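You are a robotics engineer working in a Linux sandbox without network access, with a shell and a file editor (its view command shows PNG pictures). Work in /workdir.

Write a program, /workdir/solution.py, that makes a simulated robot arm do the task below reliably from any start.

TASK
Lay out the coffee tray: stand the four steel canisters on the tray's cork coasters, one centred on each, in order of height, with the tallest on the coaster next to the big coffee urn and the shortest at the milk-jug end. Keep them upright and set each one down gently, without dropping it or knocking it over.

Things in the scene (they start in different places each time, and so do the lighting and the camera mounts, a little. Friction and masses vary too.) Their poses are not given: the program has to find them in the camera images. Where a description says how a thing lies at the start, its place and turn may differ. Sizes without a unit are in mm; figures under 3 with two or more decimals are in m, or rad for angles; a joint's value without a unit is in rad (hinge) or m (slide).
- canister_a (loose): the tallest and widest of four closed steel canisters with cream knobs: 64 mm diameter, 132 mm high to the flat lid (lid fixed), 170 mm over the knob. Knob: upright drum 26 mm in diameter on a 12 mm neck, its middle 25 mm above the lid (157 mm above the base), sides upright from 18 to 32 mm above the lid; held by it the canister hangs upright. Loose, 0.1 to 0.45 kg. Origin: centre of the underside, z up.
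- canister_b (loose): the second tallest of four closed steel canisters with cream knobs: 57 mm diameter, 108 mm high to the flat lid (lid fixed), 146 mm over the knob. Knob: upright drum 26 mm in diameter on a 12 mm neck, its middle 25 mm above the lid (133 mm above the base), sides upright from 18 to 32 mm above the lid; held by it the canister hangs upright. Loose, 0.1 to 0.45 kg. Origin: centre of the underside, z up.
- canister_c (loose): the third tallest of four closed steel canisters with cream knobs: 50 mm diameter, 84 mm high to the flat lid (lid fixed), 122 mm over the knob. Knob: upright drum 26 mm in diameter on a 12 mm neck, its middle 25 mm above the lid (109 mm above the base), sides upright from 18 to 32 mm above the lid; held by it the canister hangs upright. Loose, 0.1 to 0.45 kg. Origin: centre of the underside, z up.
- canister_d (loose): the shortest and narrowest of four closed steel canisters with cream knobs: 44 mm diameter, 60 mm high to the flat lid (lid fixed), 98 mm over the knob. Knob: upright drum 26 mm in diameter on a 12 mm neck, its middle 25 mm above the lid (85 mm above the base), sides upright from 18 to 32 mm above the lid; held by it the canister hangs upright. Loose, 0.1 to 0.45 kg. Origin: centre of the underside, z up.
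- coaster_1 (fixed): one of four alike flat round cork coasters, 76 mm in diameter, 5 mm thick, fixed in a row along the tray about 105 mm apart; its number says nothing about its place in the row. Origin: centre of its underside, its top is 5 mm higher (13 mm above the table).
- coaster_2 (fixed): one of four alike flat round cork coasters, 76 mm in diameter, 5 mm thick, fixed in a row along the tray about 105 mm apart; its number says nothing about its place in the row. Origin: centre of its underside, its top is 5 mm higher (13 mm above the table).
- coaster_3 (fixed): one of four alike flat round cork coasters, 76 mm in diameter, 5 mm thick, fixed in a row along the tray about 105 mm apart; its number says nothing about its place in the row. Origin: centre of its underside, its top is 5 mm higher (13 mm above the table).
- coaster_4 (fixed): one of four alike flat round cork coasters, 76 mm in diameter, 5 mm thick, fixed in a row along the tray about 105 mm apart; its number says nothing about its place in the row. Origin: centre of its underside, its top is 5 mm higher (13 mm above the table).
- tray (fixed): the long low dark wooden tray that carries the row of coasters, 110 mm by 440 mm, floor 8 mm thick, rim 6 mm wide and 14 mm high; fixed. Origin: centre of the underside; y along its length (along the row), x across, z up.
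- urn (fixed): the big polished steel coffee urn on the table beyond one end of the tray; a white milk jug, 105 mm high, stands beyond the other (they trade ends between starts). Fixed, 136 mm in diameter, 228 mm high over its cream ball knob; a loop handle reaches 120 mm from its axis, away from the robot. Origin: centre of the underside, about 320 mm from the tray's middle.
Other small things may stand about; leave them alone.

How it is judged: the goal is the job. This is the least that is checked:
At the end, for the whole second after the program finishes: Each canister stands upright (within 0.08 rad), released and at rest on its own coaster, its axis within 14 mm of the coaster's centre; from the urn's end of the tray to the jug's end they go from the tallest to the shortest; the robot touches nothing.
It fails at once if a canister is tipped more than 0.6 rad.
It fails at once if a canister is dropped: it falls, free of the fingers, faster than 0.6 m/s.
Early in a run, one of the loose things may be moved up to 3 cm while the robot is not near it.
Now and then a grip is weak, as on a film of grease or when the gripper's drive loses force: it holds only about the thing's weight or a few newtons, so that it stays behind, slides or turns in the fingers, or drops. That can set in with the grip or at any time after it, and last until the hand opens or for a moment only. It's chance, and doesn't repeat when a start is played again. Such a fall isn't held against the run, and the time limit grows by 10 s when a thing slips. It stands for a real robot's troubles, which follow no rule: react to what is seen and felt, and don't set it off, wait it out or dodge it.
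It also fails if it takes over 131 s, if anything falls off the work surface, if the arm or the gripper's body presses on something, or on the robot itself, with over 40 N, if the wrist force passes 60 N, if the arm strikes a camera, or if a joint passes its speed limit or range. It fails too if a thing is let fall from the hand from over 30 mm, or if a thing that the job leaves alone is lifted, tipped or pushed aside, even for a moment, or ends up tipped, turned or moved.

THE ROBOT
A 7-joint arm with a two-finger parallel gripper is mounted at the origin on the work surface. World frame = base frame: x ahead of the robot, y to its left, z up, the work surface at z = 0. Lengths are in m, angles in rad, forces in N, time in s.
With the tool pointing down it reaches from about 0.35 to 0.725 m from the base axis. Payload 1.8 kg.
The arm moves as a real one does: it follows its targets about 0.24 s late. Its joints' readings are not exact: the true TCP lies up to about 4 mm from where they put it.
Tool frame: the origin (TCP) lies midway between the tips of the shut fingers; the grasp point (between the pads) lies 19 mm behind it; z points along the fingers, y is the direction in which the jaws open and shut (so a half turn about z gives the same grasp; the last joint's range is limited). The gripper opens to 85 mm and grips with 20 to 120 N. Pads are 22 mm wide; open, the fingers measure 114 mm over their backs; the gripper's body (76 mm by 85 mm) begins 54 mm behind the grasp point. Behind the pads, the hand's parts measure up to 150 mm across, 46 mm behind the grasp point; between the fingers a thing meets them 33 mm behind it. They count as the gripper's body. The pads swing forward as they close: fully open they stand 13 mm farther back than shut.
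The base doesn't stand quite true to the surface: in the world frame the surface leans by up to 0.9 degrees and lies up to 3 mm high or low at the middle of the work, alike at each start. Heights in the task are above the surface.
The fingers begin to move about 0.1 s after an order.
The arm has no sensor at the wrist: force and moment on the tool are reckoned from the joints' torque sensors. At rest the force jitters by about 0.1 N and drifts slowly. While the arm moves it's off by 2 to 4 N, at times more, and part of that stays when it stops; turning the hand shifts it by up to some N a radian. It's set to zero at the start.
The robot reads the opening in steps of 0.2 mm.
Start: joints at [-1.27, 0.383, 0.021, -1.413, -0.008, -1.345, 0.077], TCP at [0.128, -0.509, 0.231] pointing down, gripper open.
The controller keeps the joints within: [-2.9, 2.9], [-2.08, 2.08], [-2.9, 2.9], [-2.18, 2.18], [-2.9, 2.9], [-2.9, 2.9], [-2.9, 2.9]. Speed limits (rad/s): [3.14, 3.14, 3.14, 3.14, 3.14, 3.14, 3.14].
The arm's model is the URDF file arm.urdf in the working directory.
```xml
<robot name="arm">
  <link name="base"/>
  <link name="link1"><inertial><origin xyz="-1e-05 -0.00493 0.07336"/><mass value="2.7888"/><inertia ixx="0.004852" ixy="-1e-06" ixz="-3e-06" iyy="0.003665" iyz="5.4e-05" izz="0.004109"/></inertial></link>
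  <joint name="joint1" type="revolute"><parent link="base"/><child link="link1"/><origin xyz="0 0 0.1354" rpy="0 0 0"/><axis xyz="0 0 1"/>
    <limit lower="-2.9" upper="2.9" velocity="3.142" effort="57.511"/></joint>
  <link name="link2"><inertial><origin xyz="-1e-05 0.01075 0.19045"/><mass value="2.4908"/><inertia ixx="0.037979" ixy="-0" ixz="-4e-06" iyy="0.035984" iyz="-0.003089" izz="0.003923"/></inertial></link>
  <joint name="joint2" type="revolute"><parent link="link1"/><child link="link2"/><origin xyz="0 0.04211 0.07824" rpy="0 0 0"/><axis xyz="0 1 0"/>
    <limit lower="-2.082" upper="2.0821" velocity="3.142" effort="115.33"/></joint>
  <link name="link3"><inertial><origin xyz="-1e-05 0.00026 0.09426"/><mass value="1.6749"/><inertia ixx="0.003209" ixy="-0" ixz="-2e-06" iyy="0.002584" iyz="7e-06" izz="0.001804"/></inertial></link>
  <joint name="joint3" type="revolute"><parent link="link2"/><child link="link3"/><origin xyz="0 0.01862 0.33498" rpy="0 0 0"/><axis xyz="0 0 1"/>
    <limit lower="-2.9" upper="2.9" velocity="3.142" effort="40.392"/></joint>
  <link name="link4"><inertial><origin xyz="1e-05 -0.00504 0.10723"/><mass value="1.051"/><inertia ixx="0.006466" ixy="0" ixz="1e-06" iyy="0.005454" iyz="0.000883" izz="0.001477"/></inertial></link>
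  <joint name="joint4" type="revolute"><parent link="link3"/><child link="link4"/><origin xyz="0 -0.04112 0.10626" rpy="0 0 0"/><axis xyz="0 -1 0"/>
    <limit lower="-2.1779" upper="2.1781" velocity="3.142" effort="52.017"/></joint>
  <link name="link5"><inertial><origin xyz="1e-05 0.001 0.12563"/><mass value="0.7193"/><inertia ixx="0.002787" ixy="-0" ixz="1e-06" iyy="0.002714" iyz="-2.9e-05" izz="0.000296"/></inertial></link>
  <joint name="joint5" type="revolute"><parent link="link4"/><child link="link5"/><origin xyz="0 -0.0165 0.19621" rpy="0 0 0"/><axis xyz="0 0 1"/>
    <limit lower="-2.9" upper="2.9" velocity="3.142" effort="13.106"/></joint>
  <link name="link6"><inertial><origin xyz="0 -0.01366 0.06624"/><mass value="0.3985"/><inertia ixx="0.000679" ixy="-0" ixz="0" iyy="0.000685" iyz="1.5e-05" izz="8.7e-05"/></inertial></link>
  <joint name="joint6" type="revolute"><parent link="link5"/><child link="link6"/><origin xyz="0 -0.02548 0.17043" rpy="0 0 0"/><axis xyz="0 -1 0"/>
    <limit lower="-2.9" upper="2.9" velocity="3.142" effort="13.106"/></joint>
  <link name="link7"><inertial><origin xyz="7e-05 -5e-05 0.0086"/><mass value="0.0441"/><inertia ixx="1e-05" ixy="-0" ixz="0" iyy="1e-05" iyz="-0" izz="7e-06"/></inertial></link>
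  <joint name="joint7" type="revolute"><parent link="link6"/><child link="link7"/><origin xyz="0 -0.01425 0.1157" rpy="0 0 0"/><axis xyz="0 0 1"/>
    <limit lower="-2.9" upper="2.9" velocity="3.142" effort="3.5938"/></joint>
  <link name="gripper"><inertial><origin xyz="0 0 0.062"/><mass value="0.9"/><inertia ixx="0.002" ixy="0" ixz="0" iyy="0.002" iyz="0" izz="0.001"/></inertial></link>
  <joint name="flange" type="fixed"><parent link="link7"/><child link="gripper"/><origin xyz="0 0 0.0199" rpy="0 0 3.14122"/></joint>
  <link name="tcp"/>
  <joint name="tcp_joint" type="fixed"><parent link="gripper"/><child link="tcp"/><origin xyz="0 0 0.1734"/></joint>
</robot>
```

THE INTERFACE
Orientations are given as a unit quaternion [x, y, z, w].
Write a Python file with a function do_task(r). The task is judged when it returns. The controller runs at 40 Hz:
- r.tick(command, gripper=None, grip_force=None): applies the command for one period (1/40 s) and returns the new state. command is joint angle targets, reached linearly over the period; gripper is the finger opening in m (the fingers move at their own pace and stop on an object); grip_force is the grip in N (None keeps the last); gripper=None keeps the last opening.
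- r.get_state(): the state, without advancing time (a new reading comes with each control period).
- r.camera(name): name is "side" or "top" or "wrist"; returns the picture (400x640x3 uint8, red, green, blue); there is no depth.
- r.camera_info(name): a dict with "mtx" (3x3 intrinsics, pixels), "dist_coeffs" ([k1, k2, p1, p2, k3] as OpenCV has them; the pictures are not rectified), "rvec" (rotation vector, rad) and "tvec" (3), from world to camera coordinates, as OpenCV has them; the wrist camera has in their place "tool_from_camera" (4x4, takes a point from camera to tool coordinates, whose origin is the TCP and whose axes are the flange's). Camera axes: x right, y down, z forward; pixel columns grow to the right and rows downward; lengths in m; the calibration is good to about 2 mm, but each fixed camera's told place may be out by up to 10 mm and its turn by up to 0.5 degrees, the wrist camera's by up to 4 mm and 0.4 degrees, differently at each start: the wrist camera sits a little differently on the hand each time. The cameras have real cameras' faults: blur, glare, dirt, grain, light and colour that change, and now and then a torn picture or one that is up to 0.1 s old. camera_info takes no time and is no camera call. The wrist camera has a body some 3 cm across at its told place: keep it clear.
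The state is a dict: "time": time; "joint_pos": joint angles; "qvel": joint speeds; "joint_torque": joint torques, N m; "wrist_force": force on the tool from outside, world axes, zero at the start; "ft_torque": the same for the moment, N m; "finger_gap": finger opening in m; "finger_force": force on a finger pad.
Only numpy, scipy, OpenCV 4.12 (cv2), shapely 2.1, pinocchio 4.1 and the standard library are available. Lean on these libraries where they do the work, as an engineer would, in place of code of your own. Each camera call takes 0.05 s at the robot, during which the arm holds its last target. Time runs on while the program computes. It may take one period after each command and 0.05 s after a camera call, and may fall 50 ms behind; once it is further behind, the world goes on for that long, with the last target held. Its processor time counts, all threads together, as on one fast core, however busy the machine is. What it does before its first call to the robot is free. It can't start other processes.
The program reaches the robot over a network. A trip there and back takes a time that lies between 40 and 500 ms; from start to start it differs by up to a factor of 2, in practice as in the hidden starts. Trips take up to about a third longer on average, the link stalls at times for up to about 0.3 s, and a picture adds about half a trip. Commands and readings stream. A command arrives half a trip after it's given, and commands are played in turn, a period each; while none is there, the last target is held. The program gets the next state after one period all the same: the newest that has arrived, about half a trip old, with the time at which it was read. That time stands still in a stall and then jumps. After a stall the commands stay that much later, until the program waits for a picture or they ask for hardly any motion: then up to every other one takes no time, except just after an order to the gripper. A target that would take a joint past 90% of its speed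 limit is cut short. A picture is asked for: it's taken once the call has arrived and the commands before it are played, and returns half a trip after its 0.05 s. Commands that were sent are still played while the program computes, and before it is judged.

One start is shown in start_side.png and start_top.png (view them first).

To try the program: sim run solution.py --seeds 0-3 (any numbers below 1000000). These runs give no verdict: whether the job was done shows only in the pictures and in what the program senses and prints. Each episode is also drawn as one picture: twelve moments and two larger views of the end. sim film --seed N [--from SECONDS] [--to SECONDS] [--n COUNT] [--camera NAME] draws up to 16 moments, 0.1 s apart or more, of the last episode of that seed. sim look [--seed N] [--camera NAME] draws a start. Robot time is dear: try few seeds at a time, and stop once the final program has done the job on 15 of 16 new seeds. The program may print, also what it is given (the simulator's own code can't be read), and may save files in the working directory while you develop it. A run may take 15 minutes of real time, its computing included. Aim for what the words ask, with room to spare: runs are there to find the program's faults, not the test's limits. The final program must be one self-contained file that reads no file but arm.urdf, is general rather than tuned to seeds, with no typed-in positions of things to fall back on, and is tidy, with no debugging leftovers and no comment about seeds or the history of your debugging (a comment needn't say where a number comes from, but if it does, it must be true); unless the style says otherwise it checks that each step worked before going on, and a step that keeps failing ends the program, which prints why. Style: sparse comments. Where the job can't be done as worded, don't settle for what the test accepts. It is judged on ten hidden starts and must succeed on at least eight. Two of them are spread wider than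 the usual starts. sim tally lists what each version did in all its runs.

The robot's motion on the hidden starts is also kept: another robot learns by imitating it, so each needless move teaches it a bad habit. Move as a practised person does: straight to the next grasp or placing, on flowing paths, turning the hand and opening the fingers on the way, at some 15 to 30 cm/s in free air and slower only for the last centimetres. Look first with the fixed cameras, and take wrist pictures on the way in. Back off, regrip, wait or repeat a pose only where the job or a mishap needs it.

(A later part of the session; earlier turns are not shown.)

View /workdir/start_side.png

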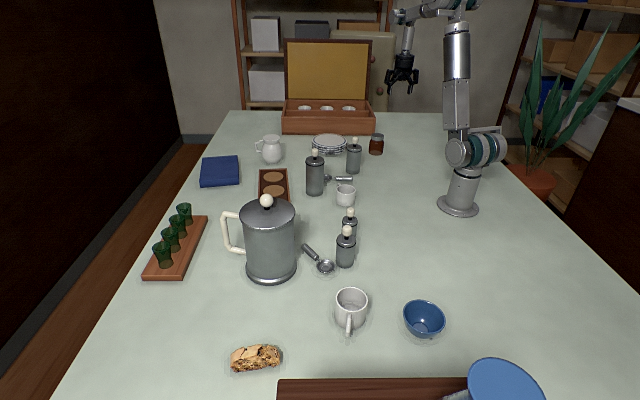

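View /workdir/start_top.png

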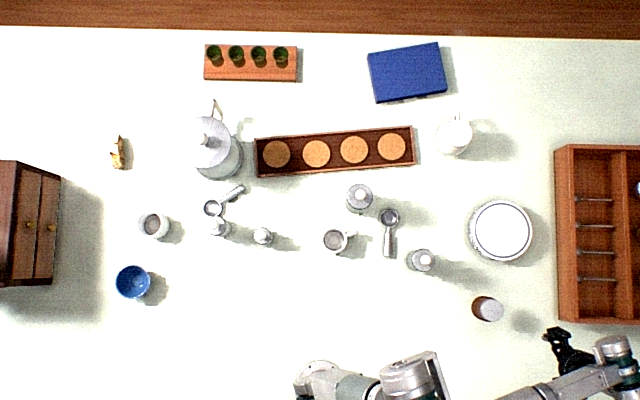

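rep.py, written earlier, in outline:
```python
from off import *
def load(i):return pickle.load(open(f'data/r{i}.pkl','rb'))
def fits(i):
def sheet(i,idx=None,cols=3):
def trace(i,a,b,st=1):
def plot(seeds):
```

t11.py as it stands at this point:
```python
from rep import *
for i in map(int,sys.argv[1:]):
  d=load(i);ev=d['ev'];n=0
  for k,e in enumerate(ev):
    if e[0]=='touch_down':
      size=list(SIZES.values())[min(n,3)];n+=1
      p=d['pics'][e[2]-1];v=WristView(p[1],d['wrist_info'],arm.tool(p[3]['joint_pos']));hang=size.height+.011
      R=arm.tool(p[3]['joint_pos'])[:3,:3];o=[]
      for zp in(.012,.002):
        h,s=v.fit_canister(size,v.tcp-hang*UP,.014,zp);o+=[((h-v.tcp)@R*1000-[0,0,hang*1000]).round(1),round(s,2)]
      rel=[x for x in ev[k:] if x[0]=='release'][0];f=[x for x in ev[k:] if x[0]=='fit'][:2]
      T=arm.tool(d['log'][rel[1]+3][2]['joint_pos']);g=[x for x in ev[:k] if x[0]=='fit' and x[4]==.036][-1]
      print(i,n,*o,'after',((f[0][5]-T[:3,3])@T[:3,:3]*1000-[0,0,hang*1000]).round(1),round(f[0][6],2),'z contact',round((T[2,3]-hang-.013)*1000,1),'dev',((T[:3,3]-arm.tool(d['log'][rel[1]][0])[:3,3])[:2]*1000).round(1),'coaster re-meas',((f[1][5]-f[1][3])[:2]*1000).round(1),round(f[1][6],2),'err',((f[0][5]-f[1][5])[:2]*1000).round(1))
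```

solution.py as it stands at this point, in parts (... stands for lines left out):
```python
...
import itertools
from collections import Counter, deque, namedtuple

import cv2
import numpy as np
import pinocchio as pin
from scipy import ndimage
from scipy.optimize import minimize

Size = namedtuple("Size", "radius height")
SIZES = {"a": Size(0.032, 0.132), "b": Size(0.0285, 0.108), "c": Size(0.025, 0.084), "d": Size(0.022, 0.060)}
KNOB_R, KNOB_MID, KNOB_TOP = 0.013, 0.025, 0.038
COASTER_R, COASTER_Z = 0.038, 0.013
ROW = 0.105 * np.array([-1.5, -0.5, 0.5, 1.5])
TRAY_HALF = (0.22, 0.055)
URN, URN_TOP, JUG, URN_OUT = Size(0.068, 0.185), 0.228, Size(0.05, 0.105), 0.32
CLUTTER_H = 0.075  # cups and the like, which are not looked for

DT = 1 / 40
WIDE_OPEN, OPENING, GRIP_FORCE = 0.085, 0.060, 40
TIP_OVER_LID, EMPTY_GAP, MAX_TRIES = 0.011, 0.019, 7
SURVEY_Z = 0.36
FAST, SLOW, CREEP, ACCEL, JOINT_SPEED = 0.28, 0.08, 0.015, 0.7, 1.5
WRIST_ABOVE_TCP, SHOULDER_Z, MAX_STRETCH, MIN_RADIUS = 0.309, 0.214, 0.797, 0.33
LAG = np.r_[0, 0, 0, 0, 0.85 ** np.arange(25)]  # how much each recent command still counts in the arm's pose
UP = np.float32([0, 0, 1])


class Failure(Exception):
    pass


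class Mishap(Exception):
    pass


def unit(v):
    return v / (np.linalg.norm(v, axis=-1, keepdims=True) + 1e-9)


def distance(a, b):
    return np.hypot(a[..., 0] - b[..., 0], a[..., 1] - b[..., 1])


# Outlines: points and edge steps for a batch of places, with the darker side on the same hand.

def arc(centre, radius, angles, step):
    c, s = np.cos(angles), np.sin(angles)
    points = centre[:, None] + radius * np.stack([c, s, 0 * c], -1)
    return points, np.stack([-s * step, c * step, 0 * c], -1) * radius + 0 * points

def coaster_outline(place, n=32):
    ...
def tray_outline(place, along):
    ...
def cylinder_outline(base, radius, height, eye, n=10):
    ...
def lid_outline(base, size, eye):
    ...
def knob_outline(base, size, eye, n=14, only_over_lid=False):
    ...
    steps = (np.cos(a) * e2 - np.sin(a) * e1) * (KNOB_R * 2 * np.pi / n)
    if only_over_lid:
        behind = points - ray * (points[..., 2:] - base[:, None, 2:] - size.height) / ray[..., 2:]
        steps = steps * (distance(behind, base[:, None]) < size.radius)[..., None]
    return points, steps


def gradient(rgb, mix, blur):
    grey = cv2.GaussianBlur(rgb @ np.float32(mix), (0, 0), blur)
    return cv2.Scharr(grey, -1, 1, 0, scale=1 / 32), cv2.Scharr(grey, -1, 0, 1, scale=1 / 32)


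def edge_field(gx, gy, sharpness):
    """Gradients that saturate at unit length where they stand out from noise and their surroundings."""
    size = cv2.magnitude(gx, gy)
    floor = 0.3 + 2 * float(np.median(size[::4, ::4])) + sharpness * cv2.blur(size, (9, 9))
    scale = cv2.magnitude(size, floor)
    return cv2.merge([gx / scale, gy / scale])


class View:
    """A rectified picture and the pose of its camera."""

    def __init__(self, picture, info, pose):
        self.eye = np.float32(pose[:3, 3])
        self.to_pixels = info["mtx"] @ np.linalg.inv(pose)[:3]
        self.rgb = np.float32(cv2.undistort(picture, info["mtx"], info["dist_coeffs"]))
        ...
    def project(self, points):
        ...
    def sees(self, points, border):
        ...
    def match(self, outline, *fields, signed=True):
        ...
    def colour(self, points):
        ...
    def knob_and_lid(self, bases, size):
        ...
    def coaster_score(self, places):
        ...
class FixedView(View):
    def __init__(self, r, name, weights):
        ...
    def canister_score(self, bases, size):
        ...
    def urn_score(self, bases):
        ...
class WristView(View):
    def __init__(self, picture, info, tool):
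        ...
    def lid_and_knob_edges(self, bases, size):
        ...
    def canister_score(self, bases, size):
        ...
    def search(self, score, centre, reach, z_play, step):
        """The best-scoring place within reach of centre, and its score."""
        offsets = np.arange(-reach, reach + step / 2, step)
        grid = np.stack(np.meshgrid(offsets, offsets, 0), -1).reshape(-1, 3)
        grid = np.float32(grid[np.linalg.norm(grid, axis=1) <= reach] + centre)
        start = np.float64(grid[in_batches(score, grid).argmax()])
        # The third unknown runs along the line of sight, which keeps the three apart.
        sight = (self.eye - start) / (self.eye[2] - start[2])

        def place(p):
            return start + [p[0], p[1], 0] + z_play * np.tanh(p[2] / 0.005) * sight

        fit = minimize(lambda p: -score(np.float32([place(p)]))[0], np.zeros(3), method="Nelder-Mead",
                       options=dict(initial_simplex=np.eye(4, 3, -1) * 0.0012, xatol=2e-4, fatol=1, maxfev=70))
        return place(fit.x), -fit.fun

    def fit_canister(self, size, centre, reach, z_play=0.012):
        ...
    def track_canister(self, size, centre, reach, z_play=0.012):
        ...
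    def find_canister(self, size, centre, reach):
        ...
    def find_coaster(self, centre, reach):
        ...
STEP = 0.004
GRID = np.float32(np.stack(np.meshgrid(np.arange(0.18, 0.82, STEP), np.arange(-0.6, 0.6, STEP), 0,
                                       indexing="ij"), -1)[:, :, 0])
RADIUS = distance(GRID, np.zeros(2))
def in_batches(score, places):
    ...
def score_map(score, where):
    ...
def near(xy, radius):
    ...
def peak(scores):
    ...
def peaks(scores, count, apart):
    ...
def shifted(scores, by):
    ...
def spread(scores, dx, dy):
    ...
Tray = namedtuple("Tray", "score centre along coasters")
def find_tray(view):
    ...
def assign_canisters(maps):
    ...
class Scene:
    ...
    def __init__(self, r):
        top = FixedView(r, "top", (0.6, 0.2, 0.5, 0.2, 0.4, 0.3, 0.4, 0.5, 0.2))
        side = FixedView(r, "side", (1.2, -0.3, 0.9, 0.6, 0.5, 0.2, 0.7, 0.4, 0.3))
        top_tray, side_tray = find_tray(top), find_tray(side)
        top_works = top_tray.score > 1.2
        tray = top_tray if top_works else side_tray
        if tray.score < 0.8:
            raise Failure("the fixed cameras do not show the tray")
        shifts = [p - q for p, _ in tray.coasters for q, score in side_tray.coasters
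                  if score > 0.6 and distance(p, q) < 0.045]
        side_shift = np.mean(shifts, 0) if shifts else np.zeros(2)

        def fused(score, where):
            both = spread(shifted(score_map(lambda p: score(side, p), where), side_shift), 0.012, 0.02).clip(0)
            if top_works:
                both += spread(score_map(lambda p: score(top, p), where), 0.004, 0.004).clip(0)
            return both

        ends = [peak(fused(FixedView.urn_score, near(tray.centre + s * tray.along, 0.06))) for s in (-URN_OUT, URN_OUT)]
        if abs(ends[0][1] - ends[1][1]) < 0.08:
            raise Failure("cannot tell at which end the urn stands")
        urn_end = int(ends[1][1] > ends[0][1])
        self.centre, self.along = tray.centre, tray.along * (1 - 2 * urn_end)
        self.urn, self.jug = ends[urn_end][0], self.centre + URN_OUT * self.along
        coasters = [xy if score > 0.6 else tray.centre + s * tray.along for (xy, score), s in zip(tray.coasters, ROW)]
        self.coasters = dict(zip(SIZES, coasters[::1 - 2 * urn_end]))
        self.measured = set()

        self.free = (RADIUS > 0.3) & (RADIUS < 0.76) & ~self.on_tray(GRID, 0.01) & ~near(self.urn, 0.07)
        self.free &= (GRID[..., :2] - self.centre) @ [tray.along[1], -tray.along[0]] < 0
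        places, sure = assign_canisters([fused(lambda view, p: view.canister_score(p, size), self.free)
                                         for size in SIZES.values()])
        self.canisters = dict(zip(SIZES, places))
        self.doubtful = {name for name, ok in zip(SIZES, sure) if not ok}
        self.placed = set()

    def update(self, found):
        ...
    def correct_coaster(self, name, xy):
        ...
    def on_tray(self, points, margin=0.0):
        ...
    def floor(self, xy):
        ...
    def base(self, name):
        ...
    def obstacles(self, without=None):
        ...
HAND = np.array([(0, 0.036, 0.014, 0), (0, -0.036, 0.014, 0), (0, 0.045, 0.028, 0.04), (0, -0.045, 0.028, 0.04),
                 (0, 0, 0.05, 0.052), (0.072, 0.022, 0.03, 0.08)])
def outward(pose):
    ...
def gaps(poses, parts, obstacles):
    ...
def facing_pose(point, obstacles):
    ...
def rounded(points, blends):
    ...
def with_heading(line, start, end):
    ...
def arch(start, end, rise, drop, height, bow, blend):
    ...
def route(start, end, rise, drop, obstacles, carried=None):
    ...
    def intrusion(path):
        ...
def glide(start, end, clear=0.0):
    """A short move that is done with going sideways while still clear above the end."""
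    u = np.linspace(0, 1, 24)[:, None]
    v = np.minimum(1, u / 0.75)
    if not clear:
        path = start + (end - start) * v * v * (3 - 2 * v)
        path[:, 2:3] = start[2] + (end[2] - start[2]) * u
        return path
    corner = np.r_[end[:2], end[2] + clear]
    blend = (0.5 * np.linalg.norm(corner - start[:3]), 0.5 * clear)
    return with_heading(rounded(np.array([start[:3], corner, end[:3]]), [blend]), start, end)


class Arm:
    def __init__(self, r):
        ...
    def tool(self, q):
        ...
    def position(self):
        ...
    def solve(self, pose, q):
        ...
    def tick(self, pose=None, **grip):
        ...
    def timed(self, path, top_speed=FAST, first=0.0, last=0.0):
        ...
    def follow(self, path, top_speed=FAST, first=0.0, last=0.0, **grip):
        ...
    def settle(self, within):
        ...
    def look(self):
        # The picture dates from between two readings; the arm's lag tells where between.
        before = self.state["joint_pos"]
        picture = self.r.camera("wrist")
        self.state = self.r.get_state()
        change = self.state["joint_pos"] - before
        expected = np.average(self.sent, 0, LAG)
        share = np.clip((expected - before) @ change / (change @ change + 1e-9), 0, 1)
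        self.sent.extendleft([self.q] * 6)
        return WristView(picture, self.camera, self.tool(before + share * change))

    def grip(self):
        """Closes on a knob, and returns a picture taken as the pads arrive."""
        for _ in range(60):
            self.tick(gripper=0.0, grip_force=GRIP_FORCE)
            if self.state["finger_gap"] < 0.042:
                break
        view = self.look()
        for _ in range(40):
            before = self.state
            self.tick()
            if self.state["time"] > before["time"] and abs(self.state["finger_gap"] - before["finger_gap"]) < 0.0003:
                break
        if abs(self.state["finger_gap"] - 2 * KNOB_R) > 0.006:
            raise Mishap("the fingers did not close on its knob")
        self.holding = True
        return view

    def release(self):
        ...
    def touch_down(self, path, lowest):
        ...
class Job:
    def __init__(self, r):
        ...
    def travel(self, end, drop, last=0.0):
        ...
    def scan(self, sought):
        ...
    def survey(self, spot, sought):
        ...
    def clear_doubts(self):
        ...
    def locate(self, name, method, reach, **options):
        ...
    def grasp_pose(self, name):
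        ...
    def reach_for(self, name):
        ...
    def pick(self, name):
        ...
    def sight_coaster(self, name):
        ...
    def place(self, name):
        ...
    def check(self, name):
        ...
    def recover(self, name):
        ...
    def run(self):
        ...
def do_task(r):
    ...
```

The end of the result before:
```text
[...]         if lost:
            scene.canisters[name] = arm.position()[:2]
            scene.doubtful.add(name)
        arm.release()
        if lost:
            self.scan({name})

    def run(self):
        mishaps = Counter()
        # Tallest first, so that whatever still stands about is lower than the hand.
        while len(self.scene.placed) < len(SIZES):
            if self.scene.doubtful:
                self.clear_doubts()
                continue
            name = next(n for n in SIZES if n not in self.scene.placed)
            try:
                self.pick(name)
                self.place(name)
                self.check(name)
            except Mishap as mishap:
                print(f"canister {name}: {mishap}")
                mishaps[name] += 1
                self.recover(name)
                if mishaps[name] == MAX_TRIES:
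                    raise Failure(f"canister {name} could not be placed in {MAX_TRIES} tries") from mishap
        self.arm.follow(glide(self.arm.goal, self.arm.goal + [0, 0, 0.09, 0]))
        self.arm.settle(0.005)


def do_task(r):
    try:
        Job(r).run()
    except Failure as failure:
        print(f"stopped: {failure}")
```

```bash
cd /workdir; python t11.py 3 15 21 100 102 105 | cut -d' ' -f1,2,3- | sed 's/\] [0-9.]* \[[^]]*\] [0-9.]* after/] after/'; cat > t19.py <<'E'
from rep import *
for i in [3,4,5,6,7,8,9,10,11,15,21,100,101,102,103,104,105]:
  d=load(i);ev=d['ev'];F=np.array([np.linalg.norm(s['wrist_force']) for _,_,s in d['log']]);k=F.argmax()
  o=[]
  for e in ev:
    if e[0]=='fit' and e[4]==.055 and e[6]>.7:
      p=d['pics'][e[2]-1];T0,T1=arm.tool(p[2]['joint_pos']),arm.tool(p[3]['joint_pos'])
      w=np.clip((e[7]-T0[:3,3])@(T1-T0)[:3,3]/(np.sum((T1-T0)[:3,3]**2)+1e-12),0,1)
      v=WristView(p[1],d['wrist_info'],arm.tool(p[2]['joint_pos']*(1-w)+w*p[3]['joint_pos']));P=np.float32([e[5]])
      z=max(SIZES.values(),key=lambda z:v.canister_score(P,z)[0]);le,ke=v.lid_and_knob_edges(P,z);kn,li=[(c[0]-c[2])[0] for c in v.knob_and_lid(P,z)]
      px=v.project(P+(z.height+.028)*UP)[0].astype(int)
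      o.append((e[6],le[0],ke[0],le[0]/ke[0],kn,kn-li,-v.smooth[px[1],px[0]].max()))
  print(i,'peak %.0f in'%F[k],[e[0] for e in ev if e[1]<=k and e[0] not in('fit',)][-1],'min score/lid/knob/ratio/knobRB/cream/-level',np.min(o,0).round(2))
E
python t19.py
```

```text
3 1 [ 0.   0.6 -1.8] after [-0.3 -0.2 -2.1] 0.84 z contact -1.8 dev [0.9 0.9] coaster re-meas [-0.1 -3.4] 0.32 err [1.3 4.2]
3 2 [-0.8  0.3 -2.2] after [-3.1 -0.7 -1.4] 0.85 z contact -1.6 dev [ 0.7 -2.2] coaster re-meas [0.7 4.5] 0.38 err [-1.5 -5.8]
3 3 [-1.3  0.6 -0.8] after [-1.8 -0.9 -0.6] 0.89 z contact -0.5 dev [0.5 0.1] coaster re-meas [ 0.2 -0.4] 0.38 err [0.1 1.4]
3 4 [-0.2  0.7 -2.3] after [-0.2  1.  -1.5] 1.05 z contact -0.8 dev [0.9 0.5] coaster re-meas [-0.4 -1.8] 0.44 err [0.6 1.6]
15 1 [-0.3 -2.2 -2.8] after [-0.4 -4.7 -2.5] 1.03 z contact -1.5 dev [ 1. -1.] coaster re-meas [-1.3  2. ] 0.25 err [ 3.1 -2.3]
15 2 [-1.  -3.5 -3.1] after [-1.4 -3.5 -3.1] 1.0 z contact -1.8 dev [ 0.2 -0.6] coaster re-meas [-0.2  0.4] 0.37 err [ 0.3 -1.3]
15 3 [-0.8 -3.3 -3.1] after [-2.7 -4.  -1.9] 0.96 z contact -0.9 dev [ 0.5 -1.4] coaster re-meas [-0.2  1.2] 0.39 err [-1.  -2.4]
15 4 [ 0.5 -3.5 -2.3] after [ 0.2 -3.5 -2. ] 1.02 z contact -1.3 dev [0.6 0.1] coaster re-meas [-0.4  1.2] 0.43 err [ 0.5 -1.3]
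21 1 [-0.2  0.5 -1.2] after [-0.9 -1.8 -1.7] 0.85 z contact -1.6 dev [0.7 0.8] coaster re-meas [4.  7.4] 0.33 err [-3.7 -5. ]
21 2 [-1.   0.6 -3.2] after [-1.3  0.3 -1.2] 0.82 z contact -1.0 dev [ 0.7 -0. ] coaster re-meas [1.6 5.1] 0.37 err [-1.2 -4.7]
21 3 [-1.7  0.5  2.8] after [-3.4  0.7  5.5] 0.85 z contact 4.0 dev [0.4 0.6] coaster re-meas [-0.8 -2.8] 0.37 err [-0.6  3.1]
21 4 [ 1.3  0.4 -0.9] after [ 0.8  0.5 -1.1] 0.95 z contact -0.9 dev [0.5 0.3] coaster re-meas [-2.2 -2.8] 0.42 err [1.7 3. ]
100 1 [ 0.8  0.1 -2.2] after [ 0.3  0.2 -2.1] 0.81 z contact -1.0 dev [ 2.2 -0.5] coaster re-meas [1.5 2.6] 0.27 err [ 0.3 -4.1]
100 2 [ 0.6 -0.5 -2.2] after [-0.8 -0.8 -2.4] 0.72 z contact -1.7 dev [1.4 1.3] coaster re-meas [-1.9 -3.2] 0.36 err [1.9 5. ]
100 3 [ 0.9  0.2 -1.7] after [-0.9 -0.8 -1.4] 0.81 z contact -2.4 dev [ 0.8 -0.3] coaster re-meas [-1.1  1.6] 0.36 err [ 0.2 -1.2]
100 4 [-1.7 -0.4 -0.7] after [-3.1 -2.5 -0.8] 0.99 z contact -1.6 dev [0.5 0.3] coaster re-meas [-1.8  2.7] 0.44 err [ 0.9 -0.6]
102 1 [ 2.  -0.1  1.4] after [ 1.4 -0.9  1.6] 0.82 z contact -1.3 dev [0.7 1.4] coaster re-meas [-0.7 -0.8] 0.31 err [1.2 2.9]
102 2 [-0.   0.1  1.4] after [-1.3  0.3  2.7] 0.78 z contact -2.1 dev [ 0.8 -0.3] coaster re-meas [-0.5 -0.8] 0.36 err [ 0.1 -0.1]
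102 3 [-1.1 -0.2  1.4] after [-2.3 -0.2  2.3] 0.85 z contact -1.5 dev [0.6 1.1] coaster re-meas [ 1.8 -3.8] 0.37 err [-2.5  4.4]
102 4 [-3.  -0.3  3.9] after [-3.  -1.   4.1] 1.01 z contact -0.9 dev [0.7 0.2] coaster re-meas [-1.2  0.1] 0.4 err [2.1 0.5]
105 1 [-0.3  3.7 -1.5] after [-0.7  3.3 -0.7] 0.89 z contact 0.2 dev [2.  0.2] coaster re-meas [ 1.1 -1.9] 0.35 err [1.  2.2]
105 2 [-4.4  3.8 -2.5] after [-4.2  2.4 -2.3] 0.73 z contact -1.7 dev [ 0.4 -0. ] coaster re-meas [4.1 5.7] 0.4 err [-3.8 -4.7]
105 3 [ 0.1  3.4 -1. ] after [-1.4  1.6 -1. ] 0.87 z contact -2.4 dev [ 0.9 -1. ] coaster re-meas [-2.3 -2.2] 0.4 err [1.5 2.3]
105 4 [-1.4  3.5  1.3] after [-3.9  0.1 -8.4] 0.94 z contact -10.3 dev [ 0.8 -0.3] coaster re-meas [-1.5 -0.4] 0.46 err [-0.6  3.1]
3 peak 10 in follow min score/lid/knob/ratio/knobRB/cream/-level [   1.1     0.52    0.57    0.91    0.07    0.11 -172.34]
4 peak 14 in release min score/lid/knob/ratio/knobRB/cream/-level [   1.12    0.56    0.51    1.05    0.07    0.14 -178.52]
5 peak 16 in release min score/lid/knob/ratio/knobRB/cream/-level [   1.03    0.5     0.53    0.91    0.08    0.13 -181.62]
6 peak 14 in release min score/lid/knob/ratio/knobRB/cream/-level [   0.82    0.41    0.35    1.      0.06    0.12 -186.33]
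7 peak 14 in release min score/lid/knob/ratio/knobRB/cream/-level [   1.05    0.5     0.45    0.87    0.07    0.11 -161.96]
8 peak 17 in release min score/lid/knob/ratio/knobRB/cream/-level [   1.06    0.5     0.52    0.97    0.07    0.16 -191.44]
9 peak 15 in release min score/lid/knob/ratio/knobRB/cream/-level [   1.07    0.46    0.55    0.75    0.08    0.13 -205.45]
10 peak 11 in release min score/lid/knob/ratio/knobRB/cream/-level [   1.13    0.52    0.55    0.85    0.07    0.17 -182.96]
11 peak 14 in release min score/lid/knob/ratio/knobRB/cream/-level [   1.04    0.47    0.5     0.86    0.07    0.12 -179.19]
15 peak 21 in release min score/lid/knob/ratio/knobRB/cream/-level [   1.02    0.5     0.5     0.95    0.08    0.13 -200.05]
21 peak 21 in release min score/lid/knob/ratio/knobRB/cream/-level [   1.01    0.5     0.46    1.02    0.07    0.12 -171.81]
100 peak 17 in release min score/lid/knob/ratio/knobRB/cream/-level [   1.05    0.51    0.5     0.96    0.07    0.1  -174.32]
101 peak 17 in release min score/lid/knob/ratio/knobRB/cream/-level [   0.97    0.48    0.45    1.      0.07    0.12 -169.64]
102 peak 12 in release min score/lid/knob/ratio/knobRB/cream/-level [   0.98    0.44    0.45    0.86    0.07    0.13 -170.64]
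103 peak 16 in release min score/lid/knob/ratio/knobRB/cream/-level [   1.09    0.56    0.51    1.02    0.06    0.09 -225.54]
104 peak 13 in release min score/lid/knob/ratio/knobRB/cream/-level [   1.04    0.5     0.51    0.94    0.07    0.12 -168.69]
105 peak 13 in release min score/lid/knob/ratio/knobRB/cream/-level [   0.99    0.43    0.5     0.76    0.05    0.1  -227.17]
```

```bash
cd /workdir; cat > t20.py <<'E'
from rep import *
from scipy.interpolate import CubicHermiteSpline as H
from collections import defaultdict
E=defaultdict(list)
for i in [3,4,5,6,7,8,9,10,11,15,21,100,101,102,103,104,105]:
  d=load(i);F=[e for e in d['ev'] if e[0]=='fit']
  mv=[e for e in F if e[4]==.045 and e[8]==0];st=[e for e in F if e[4] in(.01,.012) and e[8]==0]
  for m,s in zip(mv,st):
    _,im,s0,s1=d['pics'][m[2]-1];Q=np.array([x[0] for x in d['log'][m[1]-30:m[1]]])[::-1];a,b=s0['joint_pos'],s1['joint_pos']
    c={}
    for n in(2,3,4):
      w=np.r_[[0]*n,.85**np.arange(25)];ex=np.average(Q[:len(w)],0,w)
      c['model',n]=ex
      c['chord',n]=a+np.clip((ex-a)@(b-a)/((b-a)@(b-a)),0,1)*(b-a)
      T=s1['time']-s0['time'];P=H([0,T],[a,b],[s0['qvel'],s1['qvel']])(np.linspace(0,T,30))
      c['herm',n]=P[np.linalg.norm(P-ex,axis=1).argmin()]
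    c['s1',0]=b
    for k in(.04,.06,.08):c['back',k]=H([0,T],[a,b],[s0['qvel'],s1['qvel']])(max(T-k,0))
    v=WristView(im,d['wrist_info'],arm.tool(b));p,_=v.search(v.coaster_score,m[5],.02,0,.003);px=v.project(np.float32([p+COASTER_Z*UP]))[0]
    for k,q in c.items():
      Tc=arm.tool(q)@d['wrist_info']['tool_from_camera'];r=Tc[:3,:3]@np.linalg.solve(d['wrist_info']['mtx'],[*px,1]);x=Tc[:3,3]+r*(COASTER_Z-Tc[2,3])/r[2]
      E[k].append((x-s[5])[:2]*1000)
for k,e in E.items():
  e=np.array(e);n=np.linalg.norm(e,axis=1);print(k,'mean',e.mean(0).round(1),'sd',e.std(0).round(1),'rms %.1f max %.1f'%(np.sqrt((n**2).mean()),n.max()))
E
python t20.py
```

```text
('model', 2) mean [ 2.3 -0.6] sd [2.  2.6] rms 4.0 max 9.0
('chord', 2) mean [ 2.8 -0.1] sd [1.7 1.9] rms 3.8 max 6.4
('herm', 2) mean [2.5 0.1] sd [1.4 1.7] rms 3.4 max 6.0
('model', 3) mean [ 1.  -0.3] sd [1.8 2.9] rms 3.6 max 8.7
('chord', 3) mean [1.4 0. ] sd [1.6 2.1] rms 3.0 max 6.6
('herm', 3) mean [1.  0.2] sd [1.3 1.6] rms 2.3 max 6.0
('model', 4) mean [-0.5 -0.1] sd [1.7 3.5] rms 3.9 max 8.8
('chord', 4) mean [-0.2  0.2] sd [1.7 2.7] rms 3.2 max 8.9
('herm', 4) mean [-0.6  0.4] sd [1.3 1.8] rms 2.3 max 6.6
('s1', 0) mean [ 4.7 -0.3] sd [1.9 2. ] rms 5.5 max 9.7
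('back', 0.04) mean [2.4 0.1] sd [1.5 1.6] rms 3.3 max 8.1
('back', 0.06) mean [1.2 0.2] sd [1.5 1.5] rms 2.4 max 7.2
('back', 0.08) mean [-0.1  0.3] sd [1.5 1.6] rms 2.2 max 6.4
```

```bash
cd /workdir; python - <<'E'
exec(open('ed.py').read())
between("        before = self.state[\"joint_pos\"]\n        picture","    def grip",'''        before = self.state
        picture = self.r.camera("wrist")
        after = self.state = self.r.get_state()
        span = max(after["time"] - before["time"], 1e-3)
        between = CubicHermiteSpline([0, span], [before["joint_pos"], after["joint_pos"]],
                                     [before["qvel"], after["qvel"]])(np.linspace(0, span, 30))
        q = between[np.linalg.norm(between - np.average(self.sent, 0, LAG), axis=1).argmin()]
        self.sent.extendleft([self.q] * 6)
        return WristView(picture, self.camera, self.tool(q))

''')
rep("from scipy.optimize","from scipy.interpolate import CubicHermiteSpline\nfrom scipy.optimize")
rep("LAG = np.r_[0, 0, 0, 0, 0.85 ** np.arange(25)]  # how much each recent command still counts in the arm's pose","LAG = np.r_[0, 0, 0, 0.6, 0.85 ** np.arange(25)]  # weight of each recent command in the arm's present pose")
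between("def gradient(","class View",'''def edge_field(rgb, mix, blur, sharpness):
    """Gradients of a colour mix that saturate where they stand out from noise and their surroundings."""
    grey = cv2.GaussianBlur(rgb @ np.float32(mix), (0, 0), blur)
    gx, gy = cv2.Scharr(grey, -1, 1, 0, scale=1 / 32), cv2.Scharr(grey, -1, 0, 1, scale=1 / 32)
    size = cv2.magnitude(gx, gy)
    floor = 0.3 + 2 * float(np.median(size[::4, ::4])) + sharpness * cv2.blur(size, (9, 9))
    scale = cv2.magnitude(size, floor)
    return cv2.merge([gx / scale, gy / scale])


''')
import re
s=re.sub(r"edge_field\(\*gradient\((self.rgb, \(.*?\), [\d.]+)\), ",r"edge_field(\1, ",s)
rep("        # The third unknown runs along the line of sight, which keeps the three apart.\n","")
rep("# Outlines: points and edge steps for a batch of places, with the darker side on the same hand.","# Outlines: points and steps along an edge, for a batch of places. The steps' sense tells the brighter side.")
rep('"""A short move that is done with going sideways while still clear above the end."""','"""A short move whose sideways part ends early; with clear, that far above the end."""')
rep('''class Failure(Exception):
    pass''','''class Failure(Exception):
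    """Ends the program."""''')
rep('''class Mishap(Exception):
    pass''','''class Mishap(Exception):
    """Calls for another try."""''')
rep('''        self.free = (RADIUS''','''        free = (RADIUS''');rep("self.free &=","free &=");rep("size), self.free)","size), free)")
rep("(0.6, 0.2, 0.5, 0.2, 0.4, 0.3, 0.4, 0.5, 0.2)","TOP_CUE_WEIGHTS");rep("(1.2, -0.3, 0.9, 0.6, 0.5, 0.2, 0.7, 0.4, 0.3)","SIDE_CUE_WEIGHTS")
rep("\nDT = 1 / 40","""
TOP_CUE_WEIGHTS = (0.6, 0.2, 0.5, 0.2, 0.4, 0.3, 0.4, 0.5, 0.2)
SIDE_CUE_WEIGHTS = (1.2, -0.3, 0.9, 0.6, 0.5, 0.2, 0.7, 0.4, 0.3)

DT = 1 / 40""")
save()
E
sed -n '/^class Scene/,/^    for bow/p' solution.py; awk 'length>120' solution.py; sim run solution.py --seeds 200-203 | grep -v drawn
```

```text
class Scene:
    """What is known of where things stand. Coasters are listed from the urn's end."""

    def __init__(self, r):
        top = FixedView(r, "top", TOP_CUE_WEIGHTS)
        side = FixedView(r, "side", SIDE_CUE_WEIGHTS)
        top_tray, side_tray = find_tray(top), find_tray(side)
        top_works = top_tray.score > 1.2
        tray = top_tray if top_works else side_tray
        if tray.score < 0.8:
            raise Failure("the fixed cameras do not show the tray")
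        shifts = [p - q for p, _ in tray.coasters for q, score in side_tray.coasters
                  if score > 0.6 and distance(p, q) < 0.045]
        side_shift = np.mean(shifts, 0) if shifts else np.zeros(2)

        def fused(score, where):
            both = spread(shifted(score_map(lambda p: score(side, p), where), side_shift), 0.012, 0.02).clip(0)
            if top_works:
                both += spread(score_map(lambda p: score(top, p), where), 0.004, 0.004).clip(0)
            return both

        ends = [peak(fused(FixedView.urn_score, near(tray.centre + s * tray.along, 0.06))) for s in (-URN_OUT, URN_OUT)]
        if abs(ends[0][1] - ends[1][1]) < 0.08:
            raise Failure("cannot tell at which end the urn stands")
        urn_end = int(ends[1][1] > ends[0][1])
        self.centre, self.along = tray.centre, tray.along * (1 - 2 * urn_end)
        self.urn, self.jug = ends[urn_end][0], self.centre + URN_OUT * self.along
        coasters = [xy if score > 0.6 else tray.centre + s * tray.along for (xy, score), s in zip(tray.coasters, ROW)]
        self.coasters = dict(zip(SIZES, coasters[::1 - 2 * urn_end]))
        self.measured = set()

        free = (RADIUS > 0.3) & (RADIUS < 0.76) & ~self.on_tray(GRID, 0.01) & ~near(self.urn, 0.07)
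        free &= (GRID[..., :2] - self.centre) @ [tray.along[1], -tray.along[0]] < 0
        places, sure = assign_canisters([fused(lambda view, p: view.canister_score(p, size), free)
                                         for size in SIZES.values()])
        self.canisters = dict(zip(SIZES, places))
        self.doubtful = {name for name, ok in zip(SIZES, sure) if not ok}
        self.placed = set()

    def update(self, found):
        for name, xy in self.canisters.items():
            if name not in found and any(distance(xy, other) < 0.04 for other in found.values()):
                self.doubtful.add(name)
        for name, xy in found.items():
            self.canisters[name] = xy
            self.doubtful.discard(name)
            off_centre = distance(xy, self.coasters[name])
            if off_centre > 0.012:
                self.placed.discard(name)
            elif off_centre < 0.005 and name in self.measured:
                self.placed.add(name)

    def correct_coaster(self, name, xy):
        """The coasters not yet seen from close by share this one's error."""
        shift = xy - self.coasters[name]
        for other in (SIZES.keys() - self.measured) | {name}:
            self.coasters[other] = self.coasters[other] + shift
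        self.measured.add(name)

    def on_tray(self, points, margin=0.0):
        d = points[..., :2] - self.centre
        return ((np.abs(d @ self.along) < TRAY_HALF[0] + margin)
                & (np.abs(d @ [self.along[1], -self.along[0]]) < TRAY_HALF[1] + margin))

    def floor(self, xy):
        return np.r_[xy, COASTER_Z if self.on_tray(xy, 0.01) else 0.0]

    def base(self, name):
        return self.floor(self.canisters[name])

    def obstacles(self, without=None):
        """Upright cylinders, with margins: x, y, radius, top."""
        rows = [(*self.urn, URN.radius + 0.025, URN.height + 0.025), (*self.urn, 0.045, URN_TOP + 0.015),
                (*self.jug, JUG.radius + 0.03, JUG.height + 0.015)]
        for name, size in SIZES.items():
            if name != without:
                x, y, z = self.base(name)
                margin = 0.015 if name in self.placed else 0.04
                rows += [(x, y, size.radius + margin, z + size.height + 0.012),
                         (x, y, KNOB_R + margin, z + size.height + KNOB_TOP + 0.018)]
        return np.array(rows)


# Poses are x, y, z of the TCP and the heading of the camera's side of the downward hand.

# Upright cylinders that cover the hand: tool x, tool y, radius, height of the underside over the TCP.
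HAND = np.array([(0, 0.036, 0.014, 0), (0, -0.036, 0.014, 0), (0, 0.045, 0.028, 0.04), (0, -0.045, 0.028, 0.04),
                 (0, 0, 0.05, 0.052), (0.072, 0.022, 0.03, 0.08)])


def outward(pose):
    return np.array([np.cos(pose[3]), np.sin(pose[3]), 0, 0])


def gaps(poses, parts, obstacles):
    """Sideways and upward gaps for each pose, part and obstacle."""
    c, s = np.cos(poses[:, 3:]), np.sin(poses[:, 3:])
    centres = poses[:, None, :2] + np.stack([c * parts[:, 0] + s * parts[:, 1], s * parts[:, 0] - c * parts[:, 1]], -1)
    return (distance(centres[:, :, None], obstacles) - parts[:, 2, None] - obstacles[:, 2],
            poses[:, 2, None, None] + parts[:, 3, None] - obstacles[:, 3])


def facing_pose(point, obstacles):
    """The pose at point whose heading is nearest to straight out and leaves the hand room."""
    turns = np.arange(-1.8, 1.81, 0.15)
    poses = np.c_[np.tile(point, (len(turns), 1)), np.arctan2(point[1], point[0]) + turns]
    overlap = (-np.maximum(*gaps(poses, HAND, obstacles))).clip(0).sum((1, 2))
    return poses[np.argmin(np.abs(turns) + 150 * overlap)]


def rounded(points, blends):
    """A line through the points with its corners rounded, sampled every 4 mm or less."""
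    t = np.linspace(0, 1, 80)[:, None]
    pieces = [points[:1]]
    for a, b, c, (before, after) in zip(points, points[1:], points[2:], blends):
        pieces.append(b + (1 - t) ** 2 * before * unit(a - b) + t ** 2 * after * unit(c - b))
    line = np.vstack(pieces + [points[-1:]])
    s = np.r_[0, np.linalg.norm(np.diff(line, axis=0), axis=1).cumsum()]
    samples = np.linspace(0, s[-1], int(s[-1] / 0.004) + 4)
    return np.stack([np.interp(samples, s, x) for x in line.T], -1)


def with_heading(line, start, end):
    u = np.linspace(0, 1, len(line))
    return np.c_[line, start[3] + (end[3] - start[3]) * u * u * (3 - 2 * u)]


def arch(start, end, rise, drop, height, bow, blend):
    a, b = np.r_[start[:2], height], np.r_[end[:2], height]
    middle = (a + b) / 2 + bow * unit(np.cross(UP, b - a))
    leg = np.linalg.norm(middle - a)
    blend = min(blend, leg * (0.5 if bow else 1))
    blends = [(height - start[2] - rise, blend), (leg - blend,) * 2, (blend, height - end[2] - drop)]
    return with_heading(rounded(np.array([start[:3], a, middle, b, end[:3]]), blends), start, end)


def route(start, end, rise, drop, obstacles, carried=None):
    """The shortest clear arch that leaves straight up for rise and arrives straight down for drop."""
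    parts = HAND if carried is None else np.vstack([HAND, (0, 0, carried.radius, -carried.height - TIP_OVER_LID)])
    side, up = gaps(np.array([start, end]), parts, obstacles)
    allowed = np.where(up < 0, side - 0.002, 0).min(0).clip(max=0)
    inner = min(MIN_RADIUS, np.hypot(*start[:2]), np.hypot(*end[:2]))

    def intrusion(path):
        side, up = gaps(path, parts, obstacles)
        radius = np.hypot(path[:, 0], path[:, 1])
        between = np.minimum(distance(path, start) - 0.01, distance(path, end) - 0.025)
        return max(0, np.minimum(allowed - side, -up).max(), (inner - radius).max(),
                   np.minimum(between, CLUTTER_H - path[:, 2] - parts[:, 3].min()).max(),
                   5 * (np.hypot(radius, path[:, 2] + WRIST_ABOVE_TCP - SHOULDER_Z).max() - MAX_STRETCH))

    lowest = max(start[2] + rise + (0.015 if rise else 0), end[2] + drop + (0.035 if drop else 0))
    best = (np.inf, None, None)
    for bow in (0, 0.04, -0.04, 0.08, -0.08, 0.13, -0.13, 0.2, -0.2):
seed 200: ran (39.09 s, 2.17 s of it while the program computed)
  peaks (forces smoothed over 0.04 s; joint_speed as a share of its limit): {'wrist_N': 13.23, 'joint_speed': 0.24}
  printed:
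    canister a stands 3.9 mm from its coaster's centre
    canister b stands 4.5 mm from its coaster's centre
    canister c stands 1.8 mm from its coaster's centre
    canister d stands 0.7 mm from its coaster's centre
seed 201: ran (36.12 s, 1.94 s of it while the program computed)
  peaks (forces smoothed over 0.04 s; joint_speed as a share of its limit): {'wrist_N': 12.21, 'joint_speed': 0.29}
  printed:
    canister a stands 2.6 mm from its coaster's centre
    canister b stands 5.8 mm from its coaster's centre
    canister c stands 1.9 mm from its coaster's centre
    canister d stands 1.4 mm from its coaster's centre
seed 202: ran (36.68 s, 2.07 s of it while the program computed)
  peaks (forces smoothed over 0.04 s; joint_speed as a share of its limit): {'wrist_N': 13.2, 'joint_speed': 0.25}
  printed:
    canister a stands 0.4 mm from its coaster's centre
    canister b stands 1.4 mm from its coaster's centre
    canister c stands 1.9 mm from its coaster's centre
    canister d stands 2.0 mm from its coaster's centre
seed 203: ran (37.73 s, 2.05 s of it while the program computed)
  peaks (forces smoothed over 0.04 s; joint_speed as a share of its limit): {'wrist_N': 14.16, 'joint_speed': 0.23}
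  printed:
    canister a stands 1.6 mm from its coaster's centre
    canister b stands 2.7 mm from its coaster's centre
    canister c stands 4.2 mm from its coaster's centre
    canister d stands 1.0 mm from its coaster's centre
4 run
```

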